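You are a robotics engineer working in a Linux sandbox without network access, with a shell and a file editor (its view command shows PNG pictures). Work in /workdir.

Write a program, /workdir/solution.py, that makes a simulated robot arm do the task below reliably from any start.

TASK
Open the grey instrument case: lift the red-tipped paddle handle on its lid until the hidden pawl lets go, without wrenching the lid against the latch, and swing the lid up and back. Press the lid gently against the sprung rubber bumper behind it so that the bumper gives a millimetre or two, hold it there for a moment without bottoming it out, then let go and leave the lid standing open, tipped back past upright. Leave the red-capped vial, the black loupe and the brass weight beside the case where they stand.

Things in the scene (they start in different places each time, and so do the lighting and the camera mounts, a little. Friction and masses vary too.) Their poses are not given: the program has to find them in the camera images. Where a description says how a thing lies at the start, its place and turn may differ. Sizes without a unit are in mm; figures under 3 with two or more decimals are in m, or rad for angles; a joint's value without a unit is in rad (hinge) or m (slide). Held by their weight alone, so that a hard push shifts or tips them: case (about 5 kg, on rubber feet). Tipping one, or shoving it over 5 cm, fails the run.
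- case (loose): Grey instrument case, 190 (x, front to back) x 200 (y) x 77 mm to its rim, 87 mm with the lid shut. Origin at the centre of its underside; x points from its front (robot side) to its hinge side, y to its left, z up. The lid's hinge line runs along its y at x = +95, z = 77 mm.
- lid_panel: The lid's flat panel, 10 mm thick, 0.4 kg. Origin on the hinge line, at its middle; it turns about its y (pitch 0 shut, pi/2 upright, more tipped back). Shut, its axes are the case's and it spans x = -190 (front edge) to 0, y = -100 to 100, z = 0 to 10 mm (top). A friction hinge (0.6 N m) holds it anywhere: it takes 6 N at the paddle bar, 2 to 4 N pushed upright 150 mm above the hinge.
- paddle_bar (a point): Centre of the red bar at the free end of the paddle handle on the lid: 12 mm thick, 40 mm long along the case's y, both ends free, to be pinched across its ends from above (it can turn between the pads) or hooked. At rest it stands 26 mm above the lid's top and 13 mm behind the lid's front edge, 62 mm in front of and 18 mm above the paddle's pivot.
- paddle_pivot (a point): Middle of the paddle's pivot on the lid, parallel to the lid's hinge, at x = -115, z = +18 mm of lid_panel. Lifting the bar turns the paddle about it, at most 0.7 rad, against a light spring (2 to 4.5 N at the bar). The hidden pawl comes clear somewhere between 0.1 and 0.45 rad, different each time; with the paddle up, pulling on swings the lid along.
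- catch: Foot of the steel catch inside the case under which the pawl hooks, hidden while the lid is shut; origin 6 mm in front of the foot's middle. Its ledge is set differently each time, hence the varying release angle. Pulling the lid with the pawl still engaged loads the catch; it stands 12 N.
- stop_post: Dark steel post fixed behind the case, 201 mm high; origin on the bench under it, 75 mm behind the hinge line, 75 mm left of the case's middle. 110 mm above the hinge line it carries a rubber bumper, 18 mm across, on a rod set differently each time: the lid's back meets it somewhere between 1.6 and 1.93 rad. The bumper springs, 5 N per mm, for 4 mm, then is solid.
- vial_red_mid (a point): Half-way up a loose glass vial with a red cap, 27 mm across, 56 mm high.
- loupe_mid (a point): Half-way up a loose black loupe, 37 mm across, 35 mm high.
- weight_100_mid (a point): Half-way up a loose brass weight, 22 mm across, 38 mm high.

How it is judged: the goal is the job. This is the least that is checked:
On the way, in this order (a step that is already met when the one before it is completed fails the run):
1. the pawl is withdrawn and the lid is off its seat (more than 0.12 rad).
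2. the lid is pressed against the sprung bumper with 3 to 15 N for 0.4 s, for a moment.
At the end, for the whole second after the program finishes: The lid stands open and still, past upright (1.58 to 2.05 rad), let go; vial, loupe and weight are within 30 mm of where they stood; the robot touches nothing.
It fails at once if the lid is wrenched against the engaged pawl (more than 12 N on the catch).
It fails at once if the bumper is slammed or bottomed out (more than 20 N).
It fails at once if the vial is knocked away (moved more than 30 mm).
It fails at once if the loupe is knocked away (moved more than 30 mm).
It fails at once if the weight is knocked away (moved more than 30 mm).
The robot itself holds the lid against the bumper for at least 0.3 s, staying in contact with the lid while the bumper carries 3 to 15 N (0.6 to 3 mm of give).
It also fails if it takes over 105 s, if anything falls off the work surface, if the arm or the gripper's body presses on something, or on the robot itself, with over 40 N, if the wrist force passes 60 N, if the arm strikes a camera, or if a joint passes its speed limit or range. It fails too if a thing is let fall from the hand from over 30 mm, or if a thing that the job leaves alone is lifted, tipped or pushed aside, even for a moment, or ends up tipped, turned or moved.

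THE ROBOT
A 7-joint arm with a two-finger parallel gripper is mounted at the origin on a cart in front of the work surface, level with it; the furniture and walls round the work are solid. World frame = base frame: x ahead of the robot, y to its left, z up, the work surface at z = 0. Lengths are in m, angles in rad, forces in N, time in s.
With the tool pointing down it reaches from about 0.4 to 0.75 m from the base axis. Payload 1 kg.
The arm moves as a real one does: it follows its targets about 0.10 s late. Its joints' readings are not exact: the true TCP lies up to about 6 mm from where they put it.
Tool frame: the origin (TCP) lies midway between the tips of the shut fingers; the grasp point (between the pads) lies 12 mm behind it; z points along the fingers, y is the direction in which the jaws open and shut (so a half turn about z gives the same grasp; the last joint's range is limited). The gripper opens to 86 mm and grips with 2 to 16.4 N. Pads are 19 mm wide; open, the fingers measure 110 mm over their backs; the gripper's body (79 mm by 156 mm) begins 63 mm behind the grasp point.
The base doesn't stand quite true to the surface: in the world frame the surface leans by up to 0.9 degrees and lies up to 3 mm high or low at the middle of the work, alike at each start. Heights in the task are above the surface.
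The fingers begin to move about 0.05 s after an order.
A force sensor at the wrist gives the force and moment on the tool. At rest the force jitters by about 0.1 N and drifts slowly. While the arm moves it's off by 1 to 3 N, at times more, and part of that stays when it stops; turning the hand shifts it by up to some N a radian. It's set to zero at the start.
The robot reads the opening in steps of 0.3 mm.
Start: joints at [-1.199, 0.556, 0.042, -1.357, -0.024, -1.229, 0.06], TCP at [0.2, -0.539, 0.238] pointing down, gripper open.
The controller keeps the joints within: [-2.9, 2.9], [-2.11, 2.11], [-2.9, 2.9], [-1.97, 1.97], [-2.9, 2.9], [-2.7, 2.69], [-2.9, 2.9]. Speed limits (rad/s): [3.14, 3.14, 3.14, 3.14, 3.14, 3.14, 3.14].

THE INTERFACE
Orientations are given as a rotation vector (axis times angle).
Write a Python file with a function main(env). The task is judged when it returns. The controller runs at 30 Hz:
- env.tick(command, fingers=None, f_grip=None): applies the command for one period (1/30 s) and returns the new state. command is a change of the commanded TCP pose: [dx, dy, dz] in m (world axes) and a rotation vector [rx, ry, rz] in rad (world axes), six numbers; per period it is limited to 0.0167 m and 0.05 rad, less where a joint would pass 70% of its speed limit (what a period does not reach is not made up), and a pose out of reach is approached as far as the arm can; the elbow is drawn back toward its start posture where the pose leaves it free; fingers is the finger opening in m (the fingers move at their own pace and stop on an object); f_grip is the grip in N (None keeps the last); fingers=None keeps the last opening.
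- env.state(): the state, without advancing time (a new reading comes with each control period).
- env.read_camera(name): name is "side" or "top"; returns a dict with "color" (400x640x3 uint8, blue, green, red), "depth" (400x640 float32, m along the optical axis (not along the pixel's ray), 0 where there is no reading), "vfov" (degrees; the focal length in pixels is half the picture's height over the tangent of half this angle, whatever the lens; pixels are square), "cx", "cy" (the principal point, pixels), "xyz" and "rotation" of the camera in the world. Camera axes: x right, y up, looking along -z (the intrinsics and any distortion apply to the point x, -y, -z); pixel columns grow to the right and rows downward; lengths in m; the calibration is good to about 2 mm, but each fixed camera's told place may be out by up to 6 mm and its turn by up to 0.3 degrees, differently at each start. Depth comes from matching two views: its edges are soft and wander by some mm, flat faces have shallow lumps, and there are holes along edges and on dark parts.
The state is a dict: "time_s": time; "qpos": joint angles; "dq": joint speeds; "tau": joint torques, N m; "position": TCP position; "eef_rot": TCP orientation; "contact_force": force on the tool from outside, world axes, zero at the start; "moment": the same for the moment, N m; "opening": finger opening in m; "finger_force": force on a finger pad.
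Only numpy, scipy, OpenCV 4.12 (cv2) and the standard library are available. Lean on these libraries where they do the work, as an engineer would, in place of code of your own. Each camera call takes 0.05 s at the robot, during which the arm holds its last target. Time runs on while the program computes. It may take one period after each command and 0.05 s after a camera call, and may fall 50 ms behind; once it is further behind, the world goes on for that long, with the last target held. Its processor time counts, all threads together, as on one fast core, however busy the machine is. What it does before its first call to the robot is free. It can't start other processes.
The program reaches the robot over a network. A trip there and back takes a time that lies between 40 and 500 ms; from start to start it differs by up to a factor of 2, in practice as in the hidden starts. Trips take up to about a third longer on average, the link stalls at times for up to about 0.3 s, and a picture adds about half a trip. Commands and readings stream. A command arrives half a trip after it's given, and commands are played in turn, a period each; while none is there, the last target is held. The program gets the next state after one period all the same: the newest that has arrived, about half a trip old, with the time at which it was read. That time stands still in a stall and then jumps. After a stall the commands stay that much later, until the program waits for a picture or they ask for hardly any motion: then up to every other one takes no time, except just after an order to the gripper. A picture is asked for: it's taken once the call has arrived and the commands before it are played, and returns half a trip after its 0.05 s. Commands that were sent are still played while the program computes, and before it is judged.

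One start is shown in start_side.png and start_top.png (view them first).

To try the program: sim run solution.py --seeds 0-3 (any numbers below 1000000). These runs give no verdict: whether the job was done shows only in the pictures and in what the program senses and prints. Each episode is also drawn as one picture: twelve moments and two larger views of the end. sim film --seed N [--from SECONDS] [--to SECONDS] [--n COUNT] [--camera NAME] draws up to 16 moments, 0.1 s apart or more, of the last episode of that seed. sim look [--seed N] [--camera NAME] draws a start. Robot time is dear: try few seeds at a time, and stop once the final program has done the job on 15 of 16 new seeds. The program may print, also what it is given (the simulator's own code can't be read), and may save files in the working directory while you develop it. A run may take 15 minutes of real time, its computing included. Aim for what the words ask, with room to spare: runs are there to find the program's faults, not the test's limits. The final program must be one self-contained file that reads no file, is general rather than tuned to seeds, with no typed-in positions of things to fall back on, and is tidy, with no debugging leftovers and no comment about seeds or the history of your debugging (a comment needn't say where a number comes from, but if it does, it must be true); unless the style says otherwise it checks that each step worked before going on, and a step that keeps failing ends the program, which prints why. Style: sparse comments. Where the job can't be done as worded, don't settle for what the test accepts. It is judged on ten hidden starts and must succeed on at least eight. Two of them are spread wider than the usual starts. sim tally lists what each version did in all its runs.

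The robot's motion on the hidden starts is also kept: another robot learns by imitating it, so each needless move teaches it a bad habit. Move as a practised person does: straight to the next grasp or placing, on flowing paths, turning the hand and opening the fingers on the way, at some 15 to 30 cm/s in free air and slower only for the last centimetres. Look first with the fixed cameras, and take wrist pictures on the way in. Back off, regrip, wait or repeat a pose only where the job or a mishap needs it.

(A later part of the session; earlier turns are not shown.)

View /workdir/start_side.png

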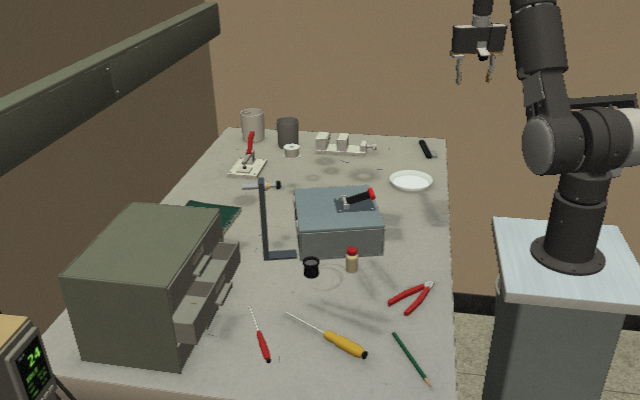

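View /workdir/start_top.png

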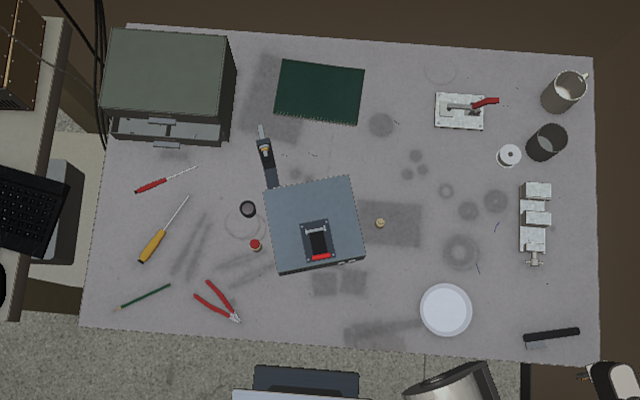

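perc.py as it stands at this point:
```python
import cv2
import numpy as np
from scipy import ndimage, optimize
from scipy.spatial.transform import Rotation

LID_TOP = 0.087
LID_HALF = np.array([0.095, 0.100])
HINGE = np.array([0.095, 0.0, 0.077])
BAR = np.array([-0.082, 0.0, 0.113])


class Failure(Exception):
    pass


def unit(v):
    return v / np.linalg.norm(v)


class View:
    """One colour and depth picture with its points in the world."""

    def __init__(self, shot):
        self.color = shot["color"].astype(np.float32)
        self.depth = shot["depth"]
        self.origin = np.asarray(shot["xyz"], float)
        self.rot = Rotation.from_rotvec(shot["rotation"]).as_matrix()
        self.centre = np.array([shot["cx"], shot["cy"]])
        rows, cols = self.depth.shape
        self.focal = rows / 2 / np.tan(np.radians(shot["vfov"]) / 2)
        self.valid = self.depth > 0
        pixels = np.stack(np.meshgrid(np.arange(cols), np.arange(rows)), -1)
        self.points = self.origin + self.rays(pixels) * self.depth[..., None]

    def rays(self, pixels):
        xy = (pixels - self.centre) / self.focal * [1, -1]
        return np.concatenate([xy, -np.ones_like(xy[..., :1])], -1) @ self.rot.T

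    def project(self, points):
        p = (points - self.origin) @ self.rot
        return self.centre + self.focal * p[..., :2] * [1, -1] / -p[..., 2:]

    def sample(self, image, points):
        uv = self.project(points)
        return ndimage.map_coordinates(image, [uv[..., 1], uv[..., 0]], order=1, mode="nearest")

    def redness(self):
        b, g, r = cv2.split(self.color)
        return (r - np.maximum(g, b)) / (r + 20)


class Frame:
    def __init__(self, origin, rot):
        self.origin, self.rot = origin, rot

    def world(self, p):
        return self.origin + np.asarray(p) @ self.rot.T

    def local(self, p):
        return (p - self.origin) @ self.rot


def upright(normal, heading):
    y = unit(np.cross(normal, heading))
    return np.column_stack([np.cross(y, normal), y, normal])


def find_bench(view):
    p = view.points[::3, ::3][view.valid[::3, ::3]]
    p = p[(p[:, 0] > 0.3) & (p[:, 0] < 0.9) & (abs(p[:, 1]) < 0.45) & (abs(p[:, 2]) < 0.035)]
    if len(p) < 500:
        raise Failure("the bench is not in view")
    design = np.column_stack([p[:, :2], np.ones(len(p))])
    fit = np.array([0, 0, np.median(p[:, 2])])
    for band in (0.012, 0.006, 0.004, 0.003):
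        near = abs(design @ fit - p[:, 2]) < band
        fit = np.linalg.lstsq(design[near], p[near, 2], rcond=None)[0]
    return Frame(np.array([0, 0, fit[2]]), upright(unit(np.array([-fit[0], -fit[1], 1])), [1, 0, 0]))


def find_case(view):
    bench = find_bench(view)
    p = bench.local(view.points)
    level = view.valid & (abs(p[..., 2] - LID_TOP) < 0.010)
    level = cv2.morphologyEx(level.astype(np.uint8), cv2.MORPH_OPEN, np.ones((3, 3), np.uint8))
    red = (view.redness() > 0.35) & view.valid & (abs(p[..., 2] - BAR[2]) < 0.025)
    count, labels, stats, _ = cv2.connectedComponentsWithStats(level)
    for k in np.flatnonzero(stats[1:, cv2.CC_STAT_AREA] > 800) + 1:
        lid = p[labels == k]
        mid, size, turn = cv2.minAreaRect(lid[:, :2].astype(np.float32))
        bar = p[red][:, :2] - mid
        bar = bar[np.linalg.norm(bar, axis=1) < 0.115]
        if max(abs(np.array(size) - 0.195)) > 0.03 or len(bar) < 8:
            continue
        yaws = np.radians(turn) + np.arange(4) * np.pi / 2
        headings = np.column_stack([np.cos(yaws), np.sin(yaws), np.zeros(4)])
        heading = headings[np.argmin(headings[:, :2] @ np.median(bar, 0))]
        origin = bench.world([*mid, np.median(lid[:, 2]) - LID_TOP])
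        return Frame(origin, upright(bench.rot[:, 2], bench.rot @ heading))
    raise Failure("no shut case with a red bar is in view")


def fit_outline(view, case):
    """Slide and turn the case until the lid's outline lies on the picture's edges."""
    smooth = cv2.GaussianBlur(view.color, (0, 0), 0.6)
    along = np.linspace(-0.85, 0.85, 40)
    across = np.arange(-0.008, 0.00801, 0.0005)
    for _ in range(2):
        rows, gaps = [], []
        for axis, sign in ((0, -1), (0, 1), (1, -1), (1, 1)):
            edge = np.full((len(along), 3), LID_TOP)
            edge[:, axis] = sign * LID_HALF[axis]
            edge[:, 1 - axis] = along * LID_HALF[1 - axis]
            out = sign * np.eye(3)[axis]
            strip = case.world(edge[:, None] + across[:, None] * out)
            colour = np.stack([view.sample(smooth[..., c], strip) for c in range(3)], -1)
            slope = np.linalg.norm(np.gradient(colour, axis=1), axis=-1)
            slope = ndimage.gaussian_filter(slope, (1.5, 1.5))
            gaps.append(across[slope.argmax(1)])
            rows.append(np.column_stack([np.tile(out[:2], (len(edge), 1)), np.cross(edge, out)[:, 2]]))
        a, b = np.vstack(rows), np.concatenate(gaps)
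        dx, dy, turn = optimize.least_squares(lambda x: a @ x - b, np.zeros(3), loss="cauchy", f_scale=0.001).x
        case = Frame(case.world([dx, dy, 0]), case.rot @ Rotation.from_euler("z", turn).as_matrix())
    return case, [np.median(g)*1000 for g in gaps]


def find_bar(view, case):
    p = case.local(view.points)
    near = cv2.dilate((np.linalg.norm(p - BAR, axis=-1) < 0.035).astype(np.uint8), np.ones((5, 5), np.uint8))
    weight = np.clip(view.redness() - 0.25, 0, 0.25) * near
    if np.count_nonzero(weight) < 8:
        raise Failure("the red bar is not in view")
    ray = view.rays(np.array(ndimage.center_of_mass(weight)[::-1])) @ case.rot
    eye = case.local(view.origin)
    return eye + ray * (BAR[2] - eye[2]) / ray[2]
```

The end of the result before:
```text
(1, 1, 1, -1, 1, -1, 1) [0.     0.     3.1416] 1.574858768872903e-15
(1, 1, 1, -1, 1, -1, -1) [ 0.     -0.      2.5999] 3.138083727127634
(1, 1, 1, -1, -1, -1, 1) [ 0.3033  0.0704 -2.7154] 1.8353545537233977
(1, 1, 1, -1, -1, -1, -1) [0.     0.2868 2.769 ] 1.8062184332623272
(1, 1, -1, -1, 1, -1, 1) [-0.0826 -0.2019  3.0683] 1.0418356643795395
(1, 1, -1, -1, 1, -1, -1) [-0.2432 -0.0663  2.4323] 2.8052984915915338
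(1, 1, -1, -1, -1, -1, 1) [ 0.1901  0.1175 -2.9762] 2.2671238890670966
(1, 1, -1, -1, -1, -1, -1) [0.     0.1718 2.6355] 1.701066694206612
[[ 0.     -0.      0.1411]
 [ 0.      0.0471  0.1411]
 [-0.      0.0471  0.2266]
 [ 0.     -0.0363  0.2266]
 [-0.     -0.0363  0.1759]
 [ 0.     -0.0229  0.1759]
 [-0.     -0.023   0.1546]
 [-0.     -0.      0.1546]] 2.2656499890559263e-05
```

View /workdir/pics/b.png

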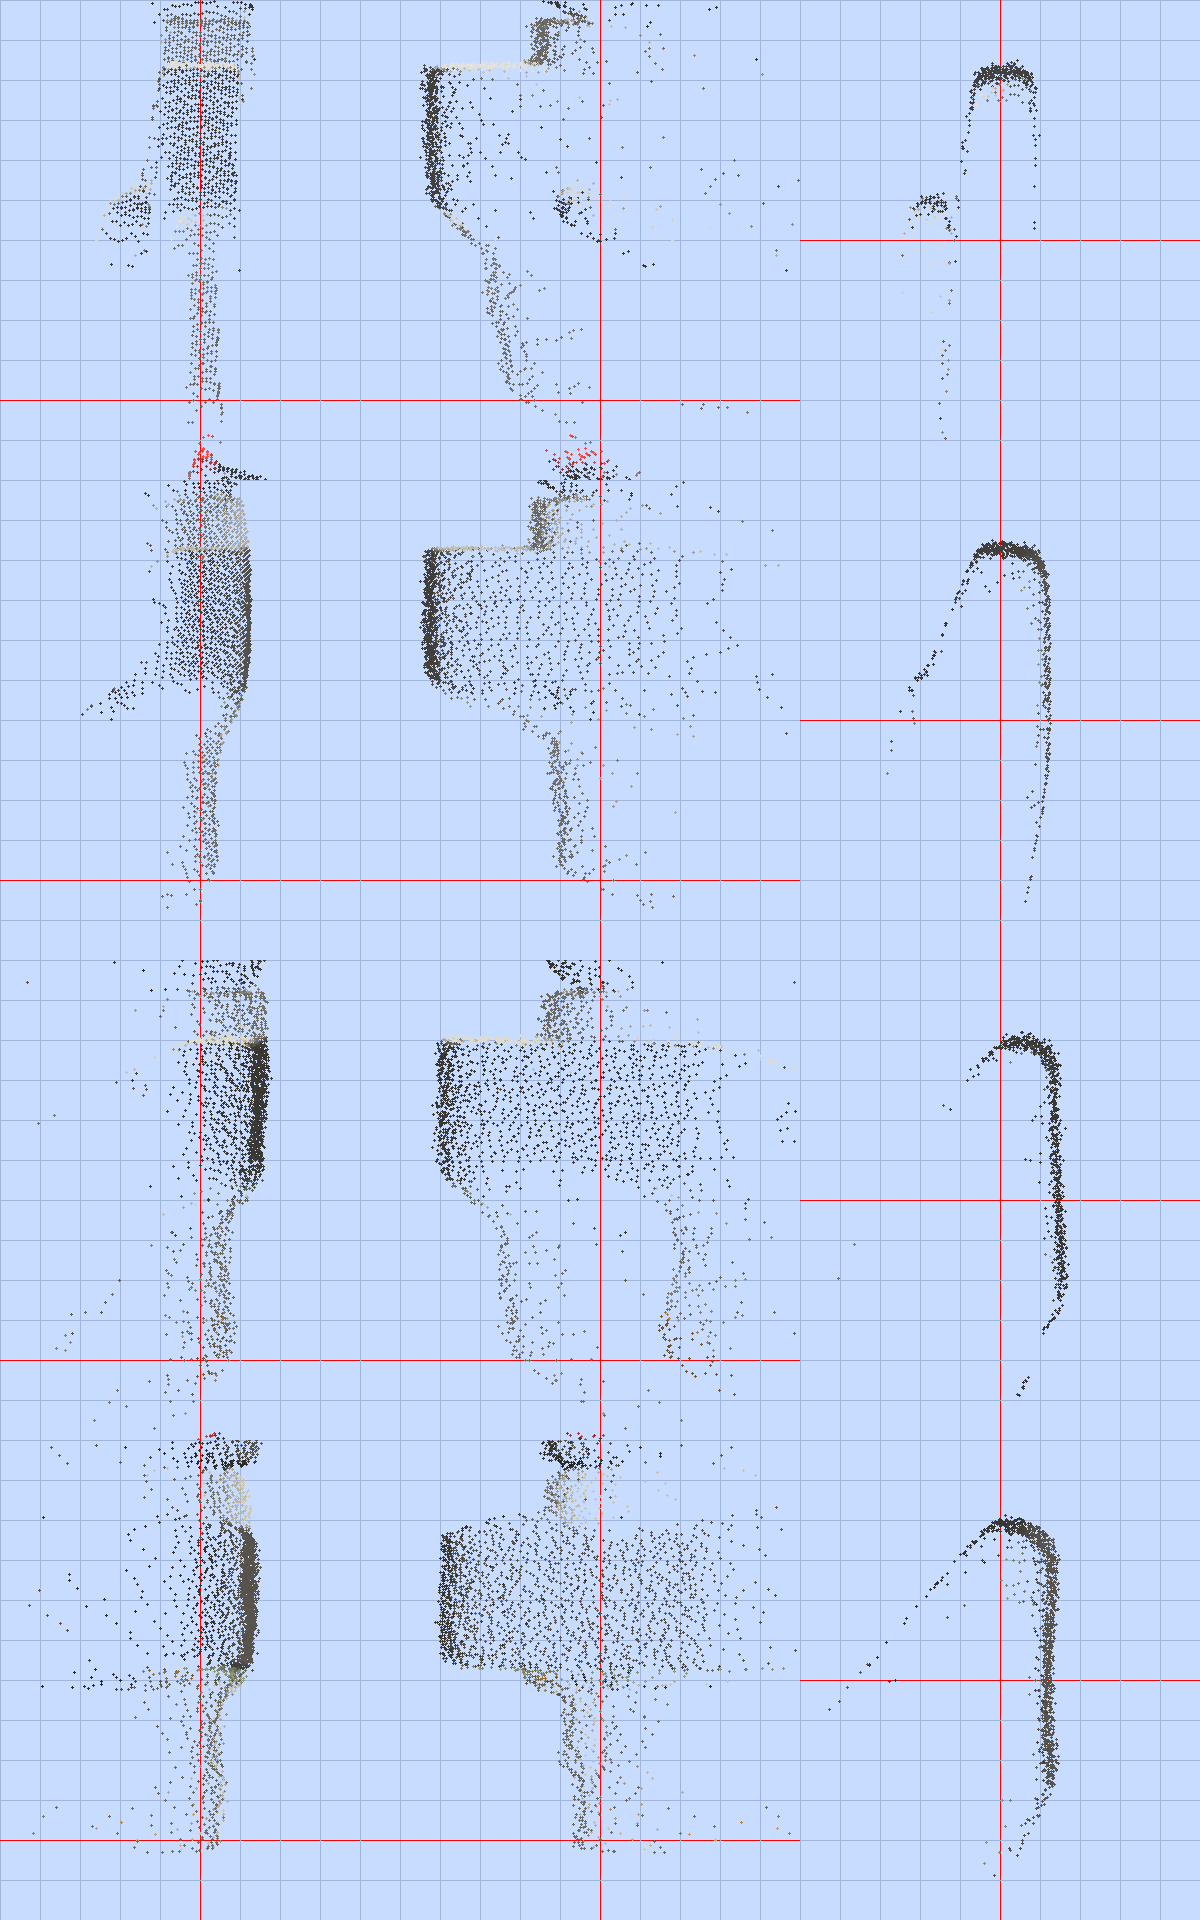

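```bash
cd /workdir; cat >> perc.py <<'E'


BODY_HALF = np.array([0.022, 0.078])
BODY_ROUND = 0.016
BODY_TOP = -0.164


def fit_body(view, hand):
    p = hand.local(view.points[view.valid])
    p = p[(abs(p[:, 0]) < 0.045) & (abs(p[:, 1]) < 0.1) & (abs(p[:, 2] - BODY_TOP - 0.02) < 0.04)]
    p = p[np.hypot(p[:, 0], p[:, 1]) > 0.045]
    if len(p) < 100:
        raise Failure("the gripper is not in view")

    def distance(shift):
        q = p - shift
        d = abs(q[:, :2]) - BODY_HALF + BODY_ROUND
        wall = np.linalg.norm(np.maximum(d, 0), axis=1) + np.minimum(d.max(1), 0) - BODY_ROUND
        return np.maximum(wall, BODY_TOP - q[:, 2])

    shift = np.zeros(3)
    for scale in (0.005, 0.0015):
        shift = optimize.least_squares(distance, shift, loss="cauchy", f_scale=scale, x_scale=0.01).x
    return shift
E
cat > t5.py <<'E'
from perc import *
import pickle,glob
ims=[]
for f in sorted(glob.glob('data/h*.pkl')):
    d=pickle.load(open(f,'rb'));r=[]
    for n,s in(('hs',d['hstate']),('hs2',d['log'][210])):
        v=View(d[n]);T=Frame(s['position'],Rotation.from_rotvec(s['eef_rot']).as_matrix())
        sh=fit_body(v,T);print(sh*1e3,T.rot@sh*1e3);T=Frame(T.world(sh),T.rot)
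        u,w=v.project(T.world([0,0,-.08])).astype(int);sl=np.s_[w-55:w+55,u-40:u+40];K=8
        im=cv2.resize(d[n]['color'][sl],None,fx=K,fy=K,interpolation=cv2.INTER_CUBIC)
        a=np.linspace(0,2*np.pi,60);rim=np.c_[np.sign(np.cos(a))*(BODY_HALF[0]-BODY_ROUND)+BODY_ROUND*np.cos(a),np.sign(np.sin(a))*(BODY_HALF[1]-BODY_ROUND)+BODY_ROUND*np.sin(a),a*0+BODY_TOP]
        o=s['opening']/2
        for P in(rim,rim+[0,0,.064],np.array([[-.0095,-o-.012,-.06],[-.0095,-o-.005,0],[.0095,-o-.005,0],[.0095,-o-.012,-.06]]),np.array([[-.0095,o,-.024],[-.0095,o,0],[.0095,o,0],[.0095,o,-.024]])):
            cv2.polylines(im,[((v.project(T.world(P))-[u-40,w-55]+.5)*K).astype('i4')],True,(0,255,0))
        r.append(im)
    ims.append(np.hstack(r))
cv2.imwrite('pics/b.png',np.vstack(ims))
E
python3 t5.py
```

View /workdir/pics/b.png

```text
[ 1.64720425 -6.10143064 -2.70927154] [0.7878618  6.29315894 2.6563724 ]
[ 1.62589035 -7.09078821 -1.46486929] [-0.73075181  7.07323073  2.12227421]
[ 6.0315003  -0.15760175  4.31026546] [ 4.77423473  3.69529315 -4.30507999]
[3.67147977 1.85930885 8.03070168] [ 7.686189    3.33357707 -3.35242079]
```

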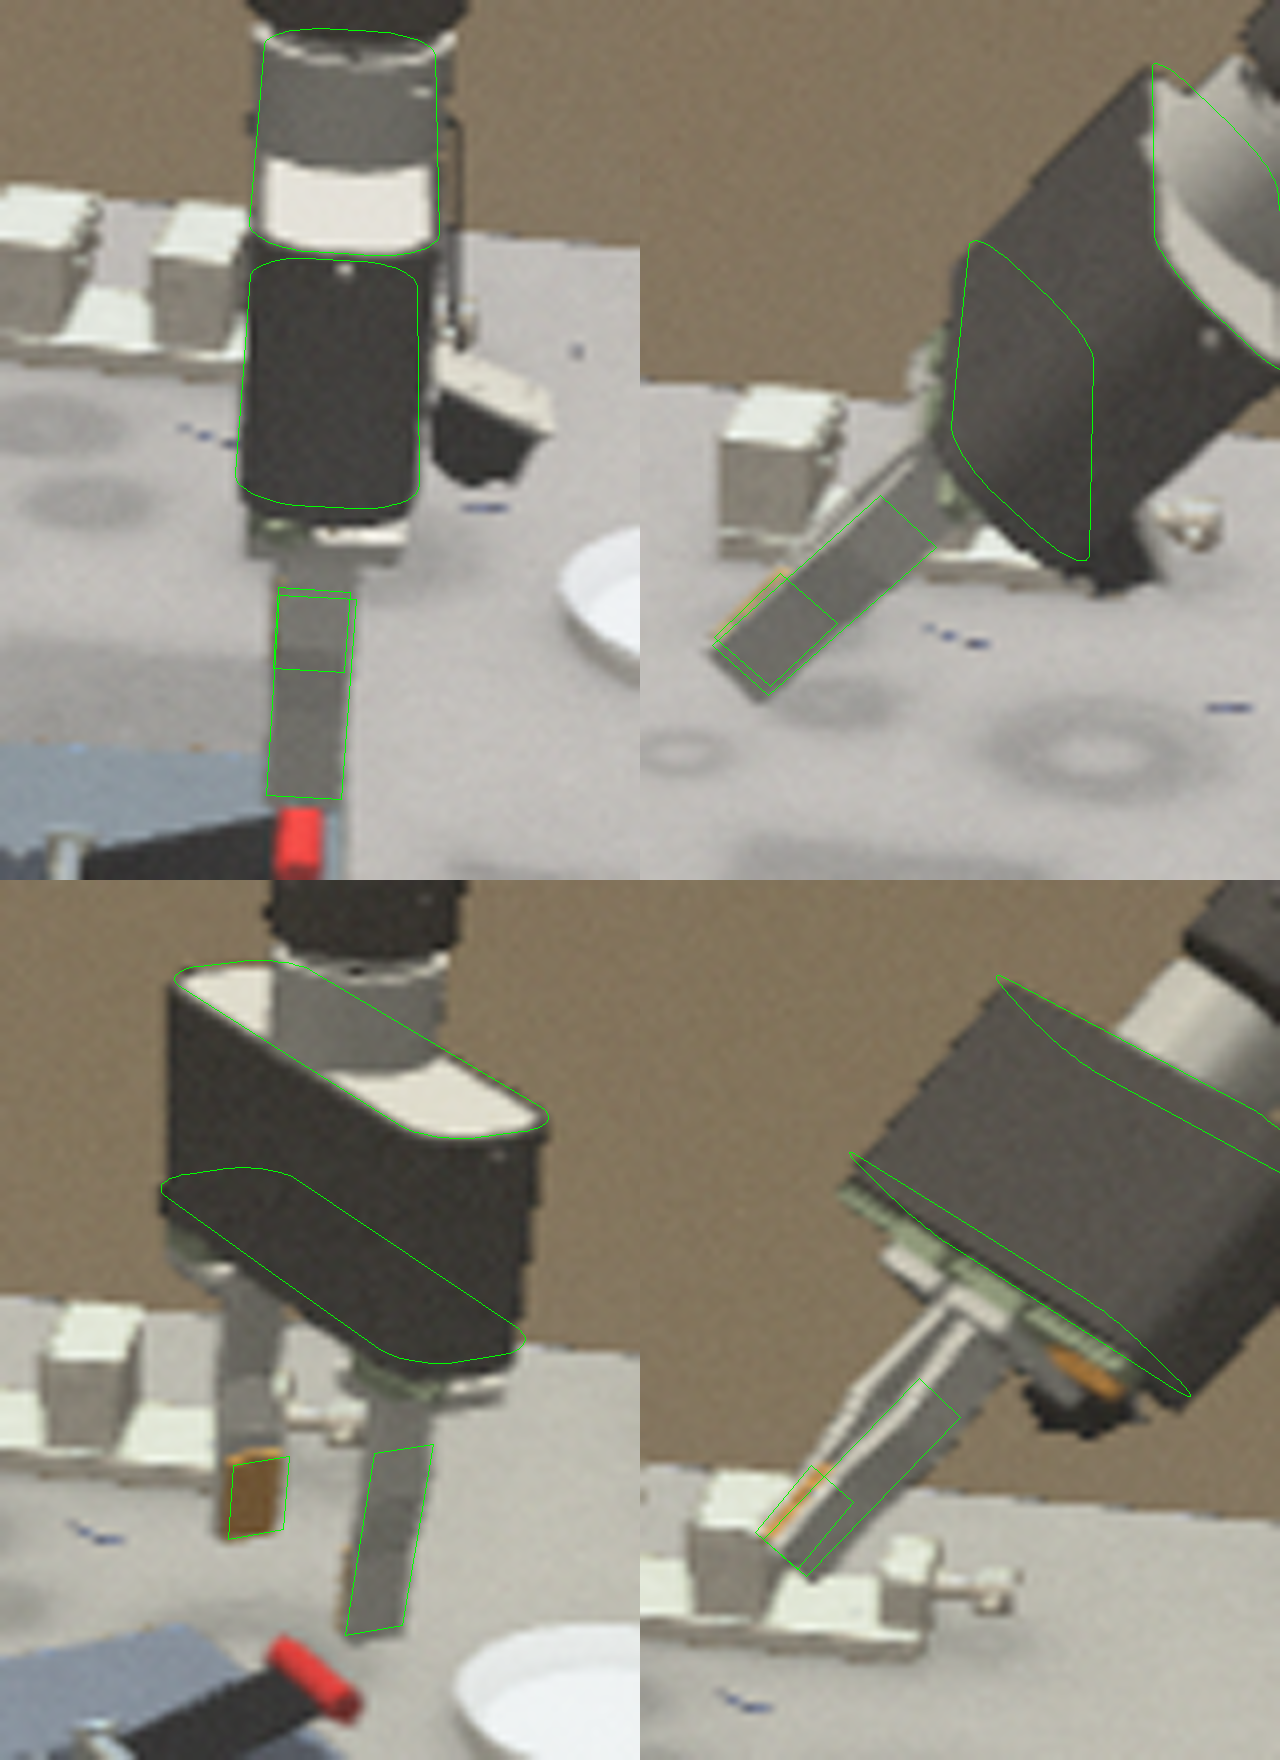

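```bash
cd /workdir; cat > solution.py <<'E'
"""Open the instrument case by its paddle, then press the lid against the bumper from inside."""
import cv2
import numpy as np
from scipy import ndimage, optimize
from scipy.interpolate import BPoly
from scipy.spatial.transform import Rotation

DT = 1 / 30

# Case frame
LID_TOP = 0.087
LID_HALF = np.array([0.095, 0.100])
HINGE = np.array([0.095, 0.0, 0.077])
BAR = np.array([-0.082, 0.0, 0.113])
BAR_LENGTH = 0.040
BUMPER_AXIS = HINGE + [0.0, 0.075, 0.110]
BUMPER_RADIUS = 0.009
BUMPER_LENGTH = 0.010
BUMPER_RATE = 5000.0

# Lid frame
LID_THICKNESS = 0.010
PIVOT = np.array([-0.115, 0.0, 0.018])
PADDLE = np.array([-0.062, 0.0, 0.018])

# Tool frame
PINCH = np.array([0.0, 0.0, -0.013])
TIP_EDGE = np.array([0.0095, 0.0, 0.0])
WRIST = np.array([0.0, 0.0, -0.309])
BODY_HALF = np.array([0.022, 0.078])
BODY_ROUND = 0.016
BODY_TOP = -0.165

SHOULDER = np.array([0.0, 0.0, 0.282])
ELBOW_FOLDED = 0.485
DOWN = Rotation.from_euler("x", np.pi)

HOVER = 0.048
OPEN = 0.066
GRIP = 16.0
PADDLE_CLEAR = 0.55
PADDLE_CARRY = 0.62
PADDLE_LET_GO = 0.25
LID_LET_GO = 1.42
PUSH_TILT = 0.35
PUSH_RADIUS = 0.160
PRESS_FORCE = 8.0
ATTEMPTS = 3


class Failure(Exception):
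    pass


def unit(v):
    return v / np.linalg.norm(v)


def pitch(angle, point):
    return Rotation.from_rotvec(np.multiply.outer(angle, [0, 1, 0])).apply(point)


def ease(u):
    u = np.clip(u, 0, 1)
    return u * u * (3 - 2 * u)


class Frame:
    def __init__(self, origin, rot):
        self.origin, self.rot = origin, rot

    def world(self, p):
        return self.origin + np.asarray(p) @ self.rot.T

    def local(self, p):
        return (p - self.origin) @ self.rot

    def moved(self, shift):
        return Frame(self.origin + shift, self.rot)


def upright(normal, heading):
    y = unit(np.cross(normal, heading))
    return np.column_stack([np.cross(y, normal), y, normal])


# ---------------------------------------------------------------- seeing

class View:
    """One colour and depth picture with its points in the world."""

    def __init__(self, shot):
        self.color = shot["color"].astype(np.float32)
        depth = shot["depth"]
        self.origin = np.asarray(shot["xyz"], float)
        self.rot = Rotation.from_rotvec(shot["rotation"]).as_matrix()
        self.centre = np.array([shot["cx"], shot["cy"]])
        rows, cols = depth.shape
        self.focal = rows / 2 / np.tan(np.radians(shot["vfov"]) / 2)
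        self.valid = depth > 0
        pixels = np.stack(np.meshgrid(np.arange(cols), np.arange(rows)), -1)
        self.points = self.origin + self.rays(pixels) * depth[..., None]

    def rays(self, pixels):
        xy = (pixels - self.centre) / self.focal * [1, -1]
        return np.concatenate([xy, -np.ones_like(xy[..., :1])], -1) @ self.rot.T

    def project(self, points):
        p = (points - self.origin) @ self.rot
        return self.centre + self.focal * p[..., :2] * [1, -1] / -p[..., 2:]

    def sample(self, points):
        uv = self.project(points).astype(np.float32)
        return cv2.remap(self.color, uv, None, cv2.INTER_LINEAR, borderMode=cv2.BORDER_REPLICATE)

    def redness(self):
        b, g, r = cv2.split(self.color)
        return (r - np.maximum(g, b)) / (r + 20)


def find_bench(view):
    p = view.points[::3, ::3][view.valid[::3, ::3]]
    p = p[(p[:, 0] > 0.3) & (p[:, 0] < 0.9) & (abs(p[:, 1]) < 0.45) & (abs(p[:, 2]) < 0.035)]
    if len(p) < 500:
        raise Failure("the bench is not in view")
    design = np.column_stack([p[:, :2], np.ones(len(p))])
    fit = np.array([0, 0, np.median(p[:, 2])])
    for band in (0.012, 0.006, 0.004, 0.003):
        near = abs(design @ fit - p[:, 2]) < band
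        fit = np.linalg.lstsq(design[near], p[near, 2], rcond=None)[0]
    normal = unit(np.array([-fit[0], -fit[1], 1]))
    return Frame(np.array([0, 0, fit[2]]), upright(normal, [1, 0, 0]))


def find_case(view):
    """The lid-sized patch at lid height that carries a red bar, seen from above."""
    bench = find_bench(view)
    p = bench.local(view.points)
    level = (view.valid & (abs(p[..., 2] - LID_TOP) < 0.010)).astype(np.uint8)
    level = cv2.morphologyEx(level, cv2.MORPH_OPEN, np.ones((3, 3), np.uint8))
    _, labels, stats, _ = cv2.connectedComponentsWithStats(level)
    rays = view.rays(np.argwhere(view.redness() > 0.35)[:, ::-1]) @ bench.rot
    eye = bench.local(view.origin)
    red = (eye + rays * (BAR[2] - eye[2]) / rays[:, 2:])[:, :2]
    for label in np.flatnonzero(stats[1:, cv2.CC_STAT_AREA] > 800) + 1:
        lid = p[labels == label]
        mid, size, turn = cv2.minAreaRect(lid[:, :2].astype(np.float32))
        bar = red[np.linalg.norm(red - mid, axis=1) < 0.105] - mid
        if max(abs(np.array(size) - 0.195)) > 0.03 or len(bar) < 15:
            continue
        yaws = np.radians(turn) + np.arange(4) * np.pi / 2
        headings = np.column_stack([np.cos(yaws), np.sin(yaws), np.zeros(4)])
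        heading = headings[np.argmin(headings[:, :2] @ np.median(bar, 0))]
        origin = bench.world([*mid, np.median(lid[:, 2]) - LID_TOP])
        return fit_outline(view, Frame(origin, upright(bench.rot[:, 2], bench.rot @ heading)))
    raise Failure("no shut case with a red bar is in view")


def fit_outline(view, case):
    """Slide and turn the case until the lid's outline lies on the picture's edges."""
    along = np.linspace(-0.85, 0.85, 40)
    across = np.linspace(-0.008, 0.008, 65)
    for _ in range(2):
        rows, gaps = [], []
        for axis, sign in ((0, -1), (0, 1), (1, -1), (1, 1)):
            edge = np.full((len(along), 3), LID_TOP)
            edge[:, axis] = sign * LID_HALF[axis]
            edge[:, 1 - axis] = along * LID_HALF[1 - axis]
            out = sign * np.eye(3)[axis]
            strip = view.sample(case.world(edge[:, None] + across[:, None] * out))
            slope = ndimage.gaussian_filter(strip, (1.5, 4, 0), order=(0, 1, 0), mode="nearest")
            gaps.append(across[np.linalg.norm(slope, axis=-1).argmax(1)])
            rows.append(np.column_stack([np.tile(out[:2], (len(edge), 1)), np.cross(edge, out)[:, 2]]))
        a, b = np.vstack(rows), np.concatenate(gaps)
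        dx, dy, turn = optimize.least_squares(
            lambda x: a @ x - b, np.zeros(3), loss="cauchy", f_scale=0.001).x
        case = Frame(case.world([dx, dy, 0]), case.rot @ Rotation.from_euler("z", turn).as_matrix())
    return case


def relocate(view, case):
    """The case as another camera places it, from the lid's height and the sight line to the bar."""
    p = case.local(view.points[view.valid]) - [0, 0, LID_TOP]
    lid = p[(abs(p[:, 0] - 0.035) < 0.04) & (abs(p[:, 1]) < 0.07) & (abs(p[:, 2]) < 0.03)]
    if len(lid) < 100:
        raise Failure("the side camera does not see the lid")
    bar = BAR + [0, 0, np.median(lid[:, 2])]
    window = cv2.circle(np.zeros(view.valid.shape, np.uint8),
                        view.project(case.world(bar)).astype(int).tolist(), 20, 1, -1)
    weight = np.clip(view.redness() - 0.3, 0, 0.15) * window
    blobs, count = ndimage.label(weight)
    if count == 0:
        raise Failure("the side camera does not see the red bar")
    centres = np.array(ndimage.center_of_mass(weight, blobs, range(1, count + 1)))
    pixel = centres[np.bincount(blobs.ravel())[1:].argmax(), ::-1]
    ray, eye = view.rays(pixel) @ case.rot, case.local(view.origin)
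    seen = eye + ray * (bar[2] - eye[2]) / ray[2]
    return case.moved(case.rot @ (seen - BAR))


def find_stop_angle(view, case):
    """The lid angle at which it meets the bumper, the dark knob on the end of the bright rod."""
    step = 0.0005
    x, z = np.arange(-0.010, 0.075, step), np.arange(-0.012, 0.0121, step)
    grid = np.stack(np.broadcast_arrays(x, 0.0, z[:, None]), -1)
    grey = np.log(view.sample(case.world(BUMPER_AXIS + grid)).mean(-1) + 20)
    knob = ndimage.uniform_filter(grey, (21, 15))
    line = ndimage.uniform_filter(grey, (7, 7))
    reach = int(0.011 / step)
    sides = np.minimum(np.roll(line, reach, 1), np.roll(line, -reach, 1))
    score = (sides + np.roll(line, -reach, 1)) / 2 - knob
    score[:, (x < 0.012) | (x > 0.061)] = 0
    score[abs(z) > 0.005] = 0
    if score.max() < 0.25:
        raise Failure("the bumper is not in view")
    middle = np.average(grid[..., 0], weights=np.clip(score - 0.6 * score.max(), 0, None))
    rim = np.array([middle - BUMPER_LENGTH / 2, BUMPER_AXIS[2] - HINGE[2] + BUMPER_RADIUS])
    return np.pi / 2 + np.arctan2(*rim) - np.arcsin(LID_THICKNESS / np.linalg.norm(rim))


def find_lid_angle(view, case):
    p = case.local(view.points[view.valid]) - HINGE
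    radius = np.hypot(p[:, 0], p[:, 2])
    p = p[(abs(p[:, 1]) < 0.11) & (radius > 0.05) & (radius < 0.15) & (p[:, 2] > 0.004) & (p[:, 0] < 0.06)]
    angles = np.arange(0, 2.1, 0.01)
    scores = []
    for angle in angles:
        q = pitch(-angle, p)
        scores.append(np.sum(np.exp(-((q[:, 2] - LID_THICKNESS / 2) / 0.008) ** 2) * (q[:, 0] < 0)))
    if max(scores) < 30:
        raise Failure("the lid is not in view")
    return angles[np.argmax(scores)]


def find_hand_error(view, state):
    """Where the camera sees the gripper's body, less where the joints put it."""
    hand = Frame(state["position"], Rotation.from_rotvec(state["eef_rot"]).as_matrix())
    p = hand.local(view.points[view.valid])
    p = p[(abs(p[:, 0]) < 0.045) & (abs(p[:, 1]) < 0.1) & (abs(p[:, 2] - BODY_TOP - 0.02) < 0.04)]
    p = p[np.hypot(p[:, 0], p[:, 1]) > 0.045]
    if len(p) < 100:
        raise Failure("the gripper is not in view")

    def distance(shift):
        q = p - shift
        d = abs(q[:, :2]) - BODY_HALF + BODY_ROUND
        wall = np.linalg.norm(np.maximum(d, 0), axis=1) + np.minimum(d.max(1), 0) - BODY_ROUND
        return np.maximum(wall, BODY_TOP - q[:, 2])

    shift = np.zeros(3)
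    for scale in (0.005, 0.0015):
        shift = optimize.least_squares(distance, shift, loss="cauchy", f_scale=scale, x_scale=0.01).x
    if np.linalg.norm(shift) > 0.025:
        raise Failure("the gripper is not where the joints put it")
    return hand.rot @ shift


# ---------------------------------------------------------------- moving
# A pose is [x, y, z, yaw, pitch, roll] of the TCP in the case frame; zero angles point it down.

def attitude(pose):
    return Rotation.from_euler("ZYX", pose[..., 3:]) * DOWN


def pose_with(tool_point, place, tilt):
    """The pose that puts a point of the tool at a place, the fingers tilted toward the case's back."""
    pose = np.zeros(np.shape(place)[:-1] + (6,))
    pose[..., 4] = -np.asarray(tilt)
    pose[..., :3] = place - attitude(pose).apply(tool_point)
    return pose


def curve(*controls):
    return BPoly(np.array(controls)[:, None], [0, 1])(np.linspace(0, 1, 80))


def timed(path, speed, accel=0.7, end_speed=0.0):
    """One pose per period along the path, within the speed given for each of its points."""
    steps = np.linalg.norm(np.diff(path, axis=0) * [1, 1, 1, 0.15, 0.15, 0.15], axis=1) + 1e-9
    s = np.r_[0, np.cumsum(steps)]
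    cap = np.ones(len(s)) * speed
    cap[0], cap[-1] = 0, end_speed
    v = np.sqrt(np.min(cap ** 2 + 2 * accel * abs(s[:, None] - s), axis=1))
    t = np.r_[0, np.cumsum(2 * steps / (v[1:] + v[:-1]))]
    ticks = np.arange(-2 * DT, t[-1] + (3 * DT if end_speed == 0 else 0), DT)
    poses = np.column_stack([np.interp(ticks, t, column) for column in path.T])
    return ndimage.uniform_filter1d(poses, 5, axis=0, mode="nearest")[1:]


class Arm:
    def __init__(self, env, case):
        self.env, self.case = env, case
        self.state = env.state()
        self.target = self.state["position"].copy()
        self.turn = Rotation.from_rotvec(self.state["eef_rot"])

    def in_case(self, position, turn):
        local = Rotation.from_matrix(self.case.rot).inv() * turn * DOWN.inv()
        return np.r_[self.case.local(position), local.as_euler("ZYX")]

    @property
    def pose(self):
        return self.in_case(self.target, self.turn)

    @property
    def measured(self):
        return self.in_case(self.state["position"], Rotation.from_rotvec(self.state["eef_rot"]))

    @property
    def force(self):
        return self.state["contact_force"] @ self.case.rot

    def step(self, pose, fingers=None):
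        target = self.case.world(pose[:3])
        turn = Rotation.from_matrix(self.case.rot) * attitude(pose)
        command = np.r_[target - self.target, (turn * self.turn.inv()).as_rotvec()]
        self.state = self.env.tick(command, fingers, None if fingers is None else GRIP)
        self.target, self.turn = target, turn

    def follow(self, poses, fingers=None):
        for pose in poses:
            self.step(pose, fingers)

    def hold(self, seconds):
        self.follow([self.pose] * round(seconds / DT))

    def look(self, camera):
        shot = self.env.read_camera(camera)
        self.state = self.env.state()
        return View(shot)

    def anchor(self):
        """At rest and unloaded, the arm stands at its target."""
        self.target = self.state["position"].copy()
        self.turn = Rotation.from_rotvec(self.state["eef_rot"])

    def easy_tilt(self, tool_point, place, wanted):
        """The nearest tilt to the wanted one that does not fold the elbow to its limit."""
        tilts = wanted - np.linspace(0, 0.35, 36)
        wrists = place + attitude(pose_with(tool_point, np.tile(place, (36, 1)), tilts)).apply(WRIST - tool_point)
        roomy = np.linalg.norm(self.case.world(wrists) - SHOULDER, axis=1) > ELBOW_FOLDED
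        return tilts[roomy.argmax() if roomy.any() else -1]


# ---------------------------------------------------------------- the job

def bar_at(lid, paddle):
    return HINGE + pitch(lid, PIVOT + pitch(paddle, PADDLE))


def lift(height):
    return np.array([0, 0, height, 0, 0, 0])


def survey(env):
    for attempt in range(ATTEMPTS):
        top, side = View(env.read_camera("top")), View(env.read_camera("side"))
        try:
            case = relocate(side, find_case(top))
            return case, find_stop_angle(side, case)
        except Failure:
            if attempt == ATTEMPTS - 1:
                raise


def main(env):
    case, stop = survey(env)
    print("case", case.origin, np.degrees(np.arctan2(case.rot[1, 0], case.rot[0, 0])), "stop", stop)
    arm = Arm(env, case)
    tilt = arm.easy_tilt(PINCH, BAR, 0.0)
    grasp = pose_with(PINCH, BAR, tilt)
    start, hover = arm.pose, grasp + lift(HOVER)
    mid = (start + hover) / 2
    mid[:3] += 0.07 * unit(case.world(mid[:3]) * [1, 1, 0]) @ case.rot
    mid[2] = start[2]
    arm.follow(timed(curve(start, mid, hover + lift(0.06), hover), 0.30), OPEN)
    arm.hold(0.1)
    error = find_hand_error(arm.look("side"), arm.state)
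    print("tilt", tilt, "err", error * 1e3, (arm.state["position"] - arm.target) * 1e3)
    arm.anchor()
    arm.case = case.moved(-error)
    poses = timed(curve(arm.pose, grasp + lift(0.025), grasp), 0.12, 0.5)
    arm.follow(poses[:-3])
    arm.follow(poses[-3:], 0.0)
    for _ in range(40):
        arm.step(grasp)
        if arm.state["finger_force"] > 10:
            break
    u = np.linspace(0, 1, 60)
    lid = np.r_[0 * u, u[1:] * LID_LET_GO]
    paddle = np.r_[u * PADDLE_CLEAR, PADDLE_CLEAR + (PADDLE_CARRY - PADDLE_CLEAR) * (1 - np.exp(-u[1:] * 15))]
    path = pose_with(PINCH, bar_at(lid, paddle), tilt + (0.3 - tilt) * ease(lid / LID_LET_GO))
    arm.follow(timed(path, np.interp(lid, [0, 0.3], [0.07, 0.17]), 0.4))
    path = pose_with(PINCH, bar_at(0 * u + LID_LET_GO, PADDLE_CARRY + u * (PADDLE_LET_GO - PADDLE_CARRY)), 0.3)
    arm.follow(timed(path, 0.1, 0.5))
    arm.follow([arm.pose] * 6, OPEN)
    p = arm.pose
    arm.follow(timed(curve(p, p + lift(0.08), p + [0, -0.15, 0.08, 0, 0, 0]), 0.25))
    arm.hold(0.2)
    for n in ("top", "side"):
        print(n, find_lid_angle(arm.look(n), case))
E
cat > rec.py <<'E'

import pickle as _pk, time as _tm
_main=main
class _Rec:
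    def __init__(s,e): s.e=e;s.log=[];s.shots=[]
    def state(s): return s.e.state()
    def tick(s,c,fingers=None,f_grip=None):
        r=s.e.tick(c,fingers,f_grip)
        import sys
        f=sys._getframe(1);a=f.f_locals.get('self');names=[]
        while f and f.f_code.co_name!='main': names.append(f.f_code.co_name);f=f.f_back
        s.log.append(dict(r,cmd=np.array(c),fing=fingers,pose=np.array(sys._getframe(1).f_locals['pose']),case=(a.case.origin,a.case.rot),who=[n for n in names if n not in('step','follow','hold')][:1]));return r
    def read_camera(s,n):
        r=s.e.read_camera(n);s.shots.append((n,r,s.e.state(),len(s.log)));return r
def main(env):
    r=_Rec(env)
    try: _main(r)
    finally:
        n='data/r%d.pkl'%(_tm.time()*1000%1e9);_pk.dump(dict(log=r.log,shots=r.shots),open(n,'wb'));print(n)
E
cat > t6.py <<'E'
from solution import *
import pickle,glob,time
np.set_printoptions(precision=1,suppress=True,linewidth=200)
ims=[]
for f in sorted(glob.glob('data/*.pkl')):
    d=pickle.load(open(f,'rb'))
    if 'shots' in d: sh=[(d['shots'][0][1],d['shots'][1][1])]
    elif isinstance(d['top'],list): sh=list(zip(d['top'],d['side']))
    else: sh=[(d['top'],d['side'])]
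    for a,b in sh:
        t=time.time();T,S=View(a),View(b);c0=find_case(T);c=relocate(S,c0);st=find_stop_angle(S,c)
        print(f,c0.origin*1e3,'%.2f'%np.degrees(np.arctan2(c.rot[1,0],c.rot[0,0])),(c.origin-c0.origin)*1e3,'%.3f'%st,'%.3f'%(time.time()-t),find_lid_angle(S,c))
    X,Z=np.meshgrid(np.arange(-.01,.11,.0004),np.arange(.14,.08,-.0004))
    im=S.sample(c.world(HINGE+np.stack([X,X*0+.075,Z],-1))).astype('u1')
    q=pitch(st,np.array([[-.09,0,.01],[-.16,0,.01]]));cv2.polylines(im,[np.c_[(q[:,0]+.01)/.0004,(.14-q[:,2])/.0004].astype('i4')],0,(0,255,0))
    cv2.line(im,(0,75),(20,75),(0,255,0));cv2.line(im,(212,0),(212,150),(0,255,0));ims.append(im)
ims+=[ims[0]*0]*(-len(ims)%5)
cv2.imwrite('pics/b.png',np.vstack([np.hstack(ims[i:i+5]) for i in range(0,len(ims),5)]))
E
python3 t6.py
```

View /workdir/pics/b.png

```text
data/h1799223587707.pkl [539.8  87.8  -2.4] 7.94 [2.6 4.8 0.7] 1.838 0.087 0.05
data/h1799223587728.pkl [519.2 -46.1   5. ] 36.91 [  3.3  -0.4 -11.9] 1.847 0.075 0.04
data/p1799223444456.pkl [ 495.8 -102.8    6. ] 6.27 [  2.9   7.3 -10.4] 1.792 0.064 0.05
data/p1799223444456.pkl [ 495.8 -102.9    5.6] 6.30 [  3.    5.7 -10.9] 1.796 0.062 0.06
data/p1799223444613.pkl [ 504.8 -114.3    4.9] 2.93 [ -3.6  -1.9 -12.7] 1.848 0.061 0.06
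data/p1799223444613.pkl [ 504.9 -114.4    4.9] 2.92 [ -3.5  -3.1 -13.1] 1.850 0.059 0.05
data/p1799223444686.pkl [524.8 -83.2  -5.9] 8.80 [ 1.5 -5.3  8.2] 1.724 0.059 0.04
data/p1799223444686.pkl [524.8 -83.1  -5.7] 8.81 [ 1.5 -5.8  7.8] 1.724 0.061 0.04
data/p1799223444783.pkl [506.5 -26.6   4. ] -12.10 [-0.1  3.4  1.2] 1.735 0.058 0.06
data/p1799223444783.pkl [506.5 -26.6   3.9] -12.07 [-0.3  6.   2.6] 1.730 0.059 0.05
data/p1799223448706.pkl [568.3 -76.5  -2.9] 6.10 [ 1.9 -2.   0.7] 1.717 0.059 0.06
data/p1799223448706.pkl [568.5 -76.5  -3.4] 6.06 [1.6 0.5 2.5] 1.715 0.059 0.06
data/p1799223448719.pkl [ 551.9 -123.5   -8.7] -9.77 [ 7.3 -3.9  8.3] 1.709 0.059 0.05
data/p1799223448719.pkl [ 551.8 -123.5   -9.2] -9.77 [ 7.3 -4.8  8.1] 1.711 0.058 0.05
data/p1799223601621.pkl [501.5 -12.8   6.3] 11.14 [ 0.2 -6.3 -5.8] 1.727 0.057 0.06
data/p1799223601621.pkl [501.5 -12.9   6.1] 11.13 [ 0.2 -8.5 -6.7] 1.730 0.058 0.06
data/p1799223601807.pkl [540.2 -29.9   0.9] 4.30 [-0.   4.2  1.2] 1.778 0.059 0.05
data/p1799223601807.pkl [540.4 -29.9   0.6] 4.28 [0.  2.4 0.7] 1.780 0.057 0.05
```

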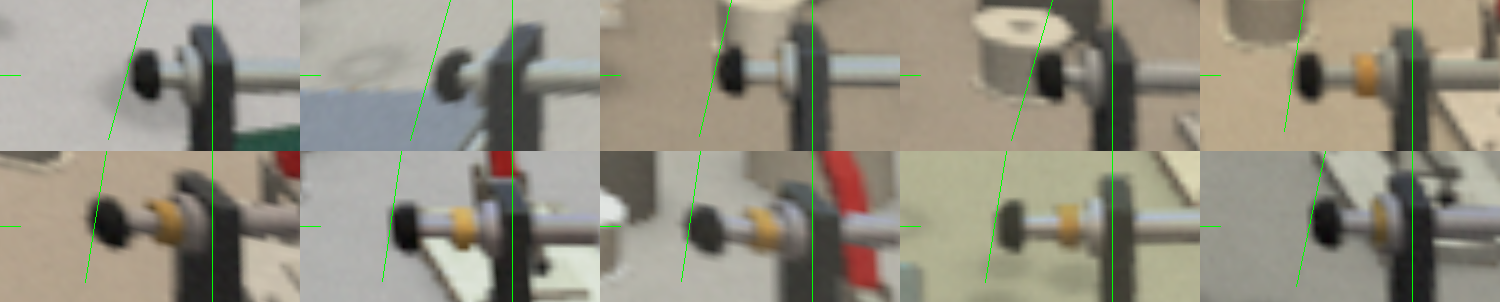

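```bash
cd /workdir; cat solution.py rec.py > dev.py; sim run dev.py --seeds 3,9
cat > lg.py <<'E'
from solution import *
import pickle,sys
np.set_printoptions(precision=1,suppress=True,linewidth=220)
d=pickle.load(open(sys.argv[1],'rb'));a,b,k=map(int,sys.argv[2:5])
for i,s in list(enumerate(d['log']))[a:b:k]:
    c=Frame(*s['case']);p=c.local(s['position'])-HINGE;F=s['contact_force']@c.rot
    r=unit(p*[1,0,1]);t=np.array([r[2],0,-r[0]])
    print(i,'%.2f'%s['time_s'],*s['who'],(s['pose'][:3]-HINGE)*1e3,p*1e3,'F',F,'rad %.1f tan %.1f'%(F@r,F@t),'op %.1f %.1f'%(s['opening']*1e3,s['finger_force']),'q4 %.2f'%s['qpos'][3])
E
```

```text
seed 3: ran (12.32 s, 0.21 s of it while the program computed)
  peaks (forces smoothed over 0.04 s; joint_speed as a share of its limit): {'wrist_N': 7.69, 'joint_speed': 0.18}
  printed:
    case [ 0.50643077 -0.02319184  0.00519585] -12.097499763924697 stop 1.7347383416288769
    tilt -0.14 err [1.5121671  4.14971494 9.42521686] [-1.12125712 -4.33056458  2.88621227]
    top 1.44
    side 1.25
    data/r223838987.pkl
seed 9: ran (11.52 s, 0.14 s of it while the program computed)
  peaks (forces smoothed over 0.04 s; joint_speed as a share of its limit): {'wrist_N': 9.31, 'joint_speed': 0.25}
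  printed:
    case [ 0.5225128  -0.0464328  -0.00684236] 36.90879894045699 stop 1.8471471907599089
    tilt -0.02 err [ 7.45723336  3.25639036 -2.94392964] [-1.93374221 -3.78633146  2.6173315 ]
    top 1.4000000000000001
    side 1.36
    data/r223838644.pkl
seed 3 drawn, picture: /workdir/pics/film_14_3.png
seed 9 drawn, picture: /workdir/pics/film_14_9.png
2 run
```

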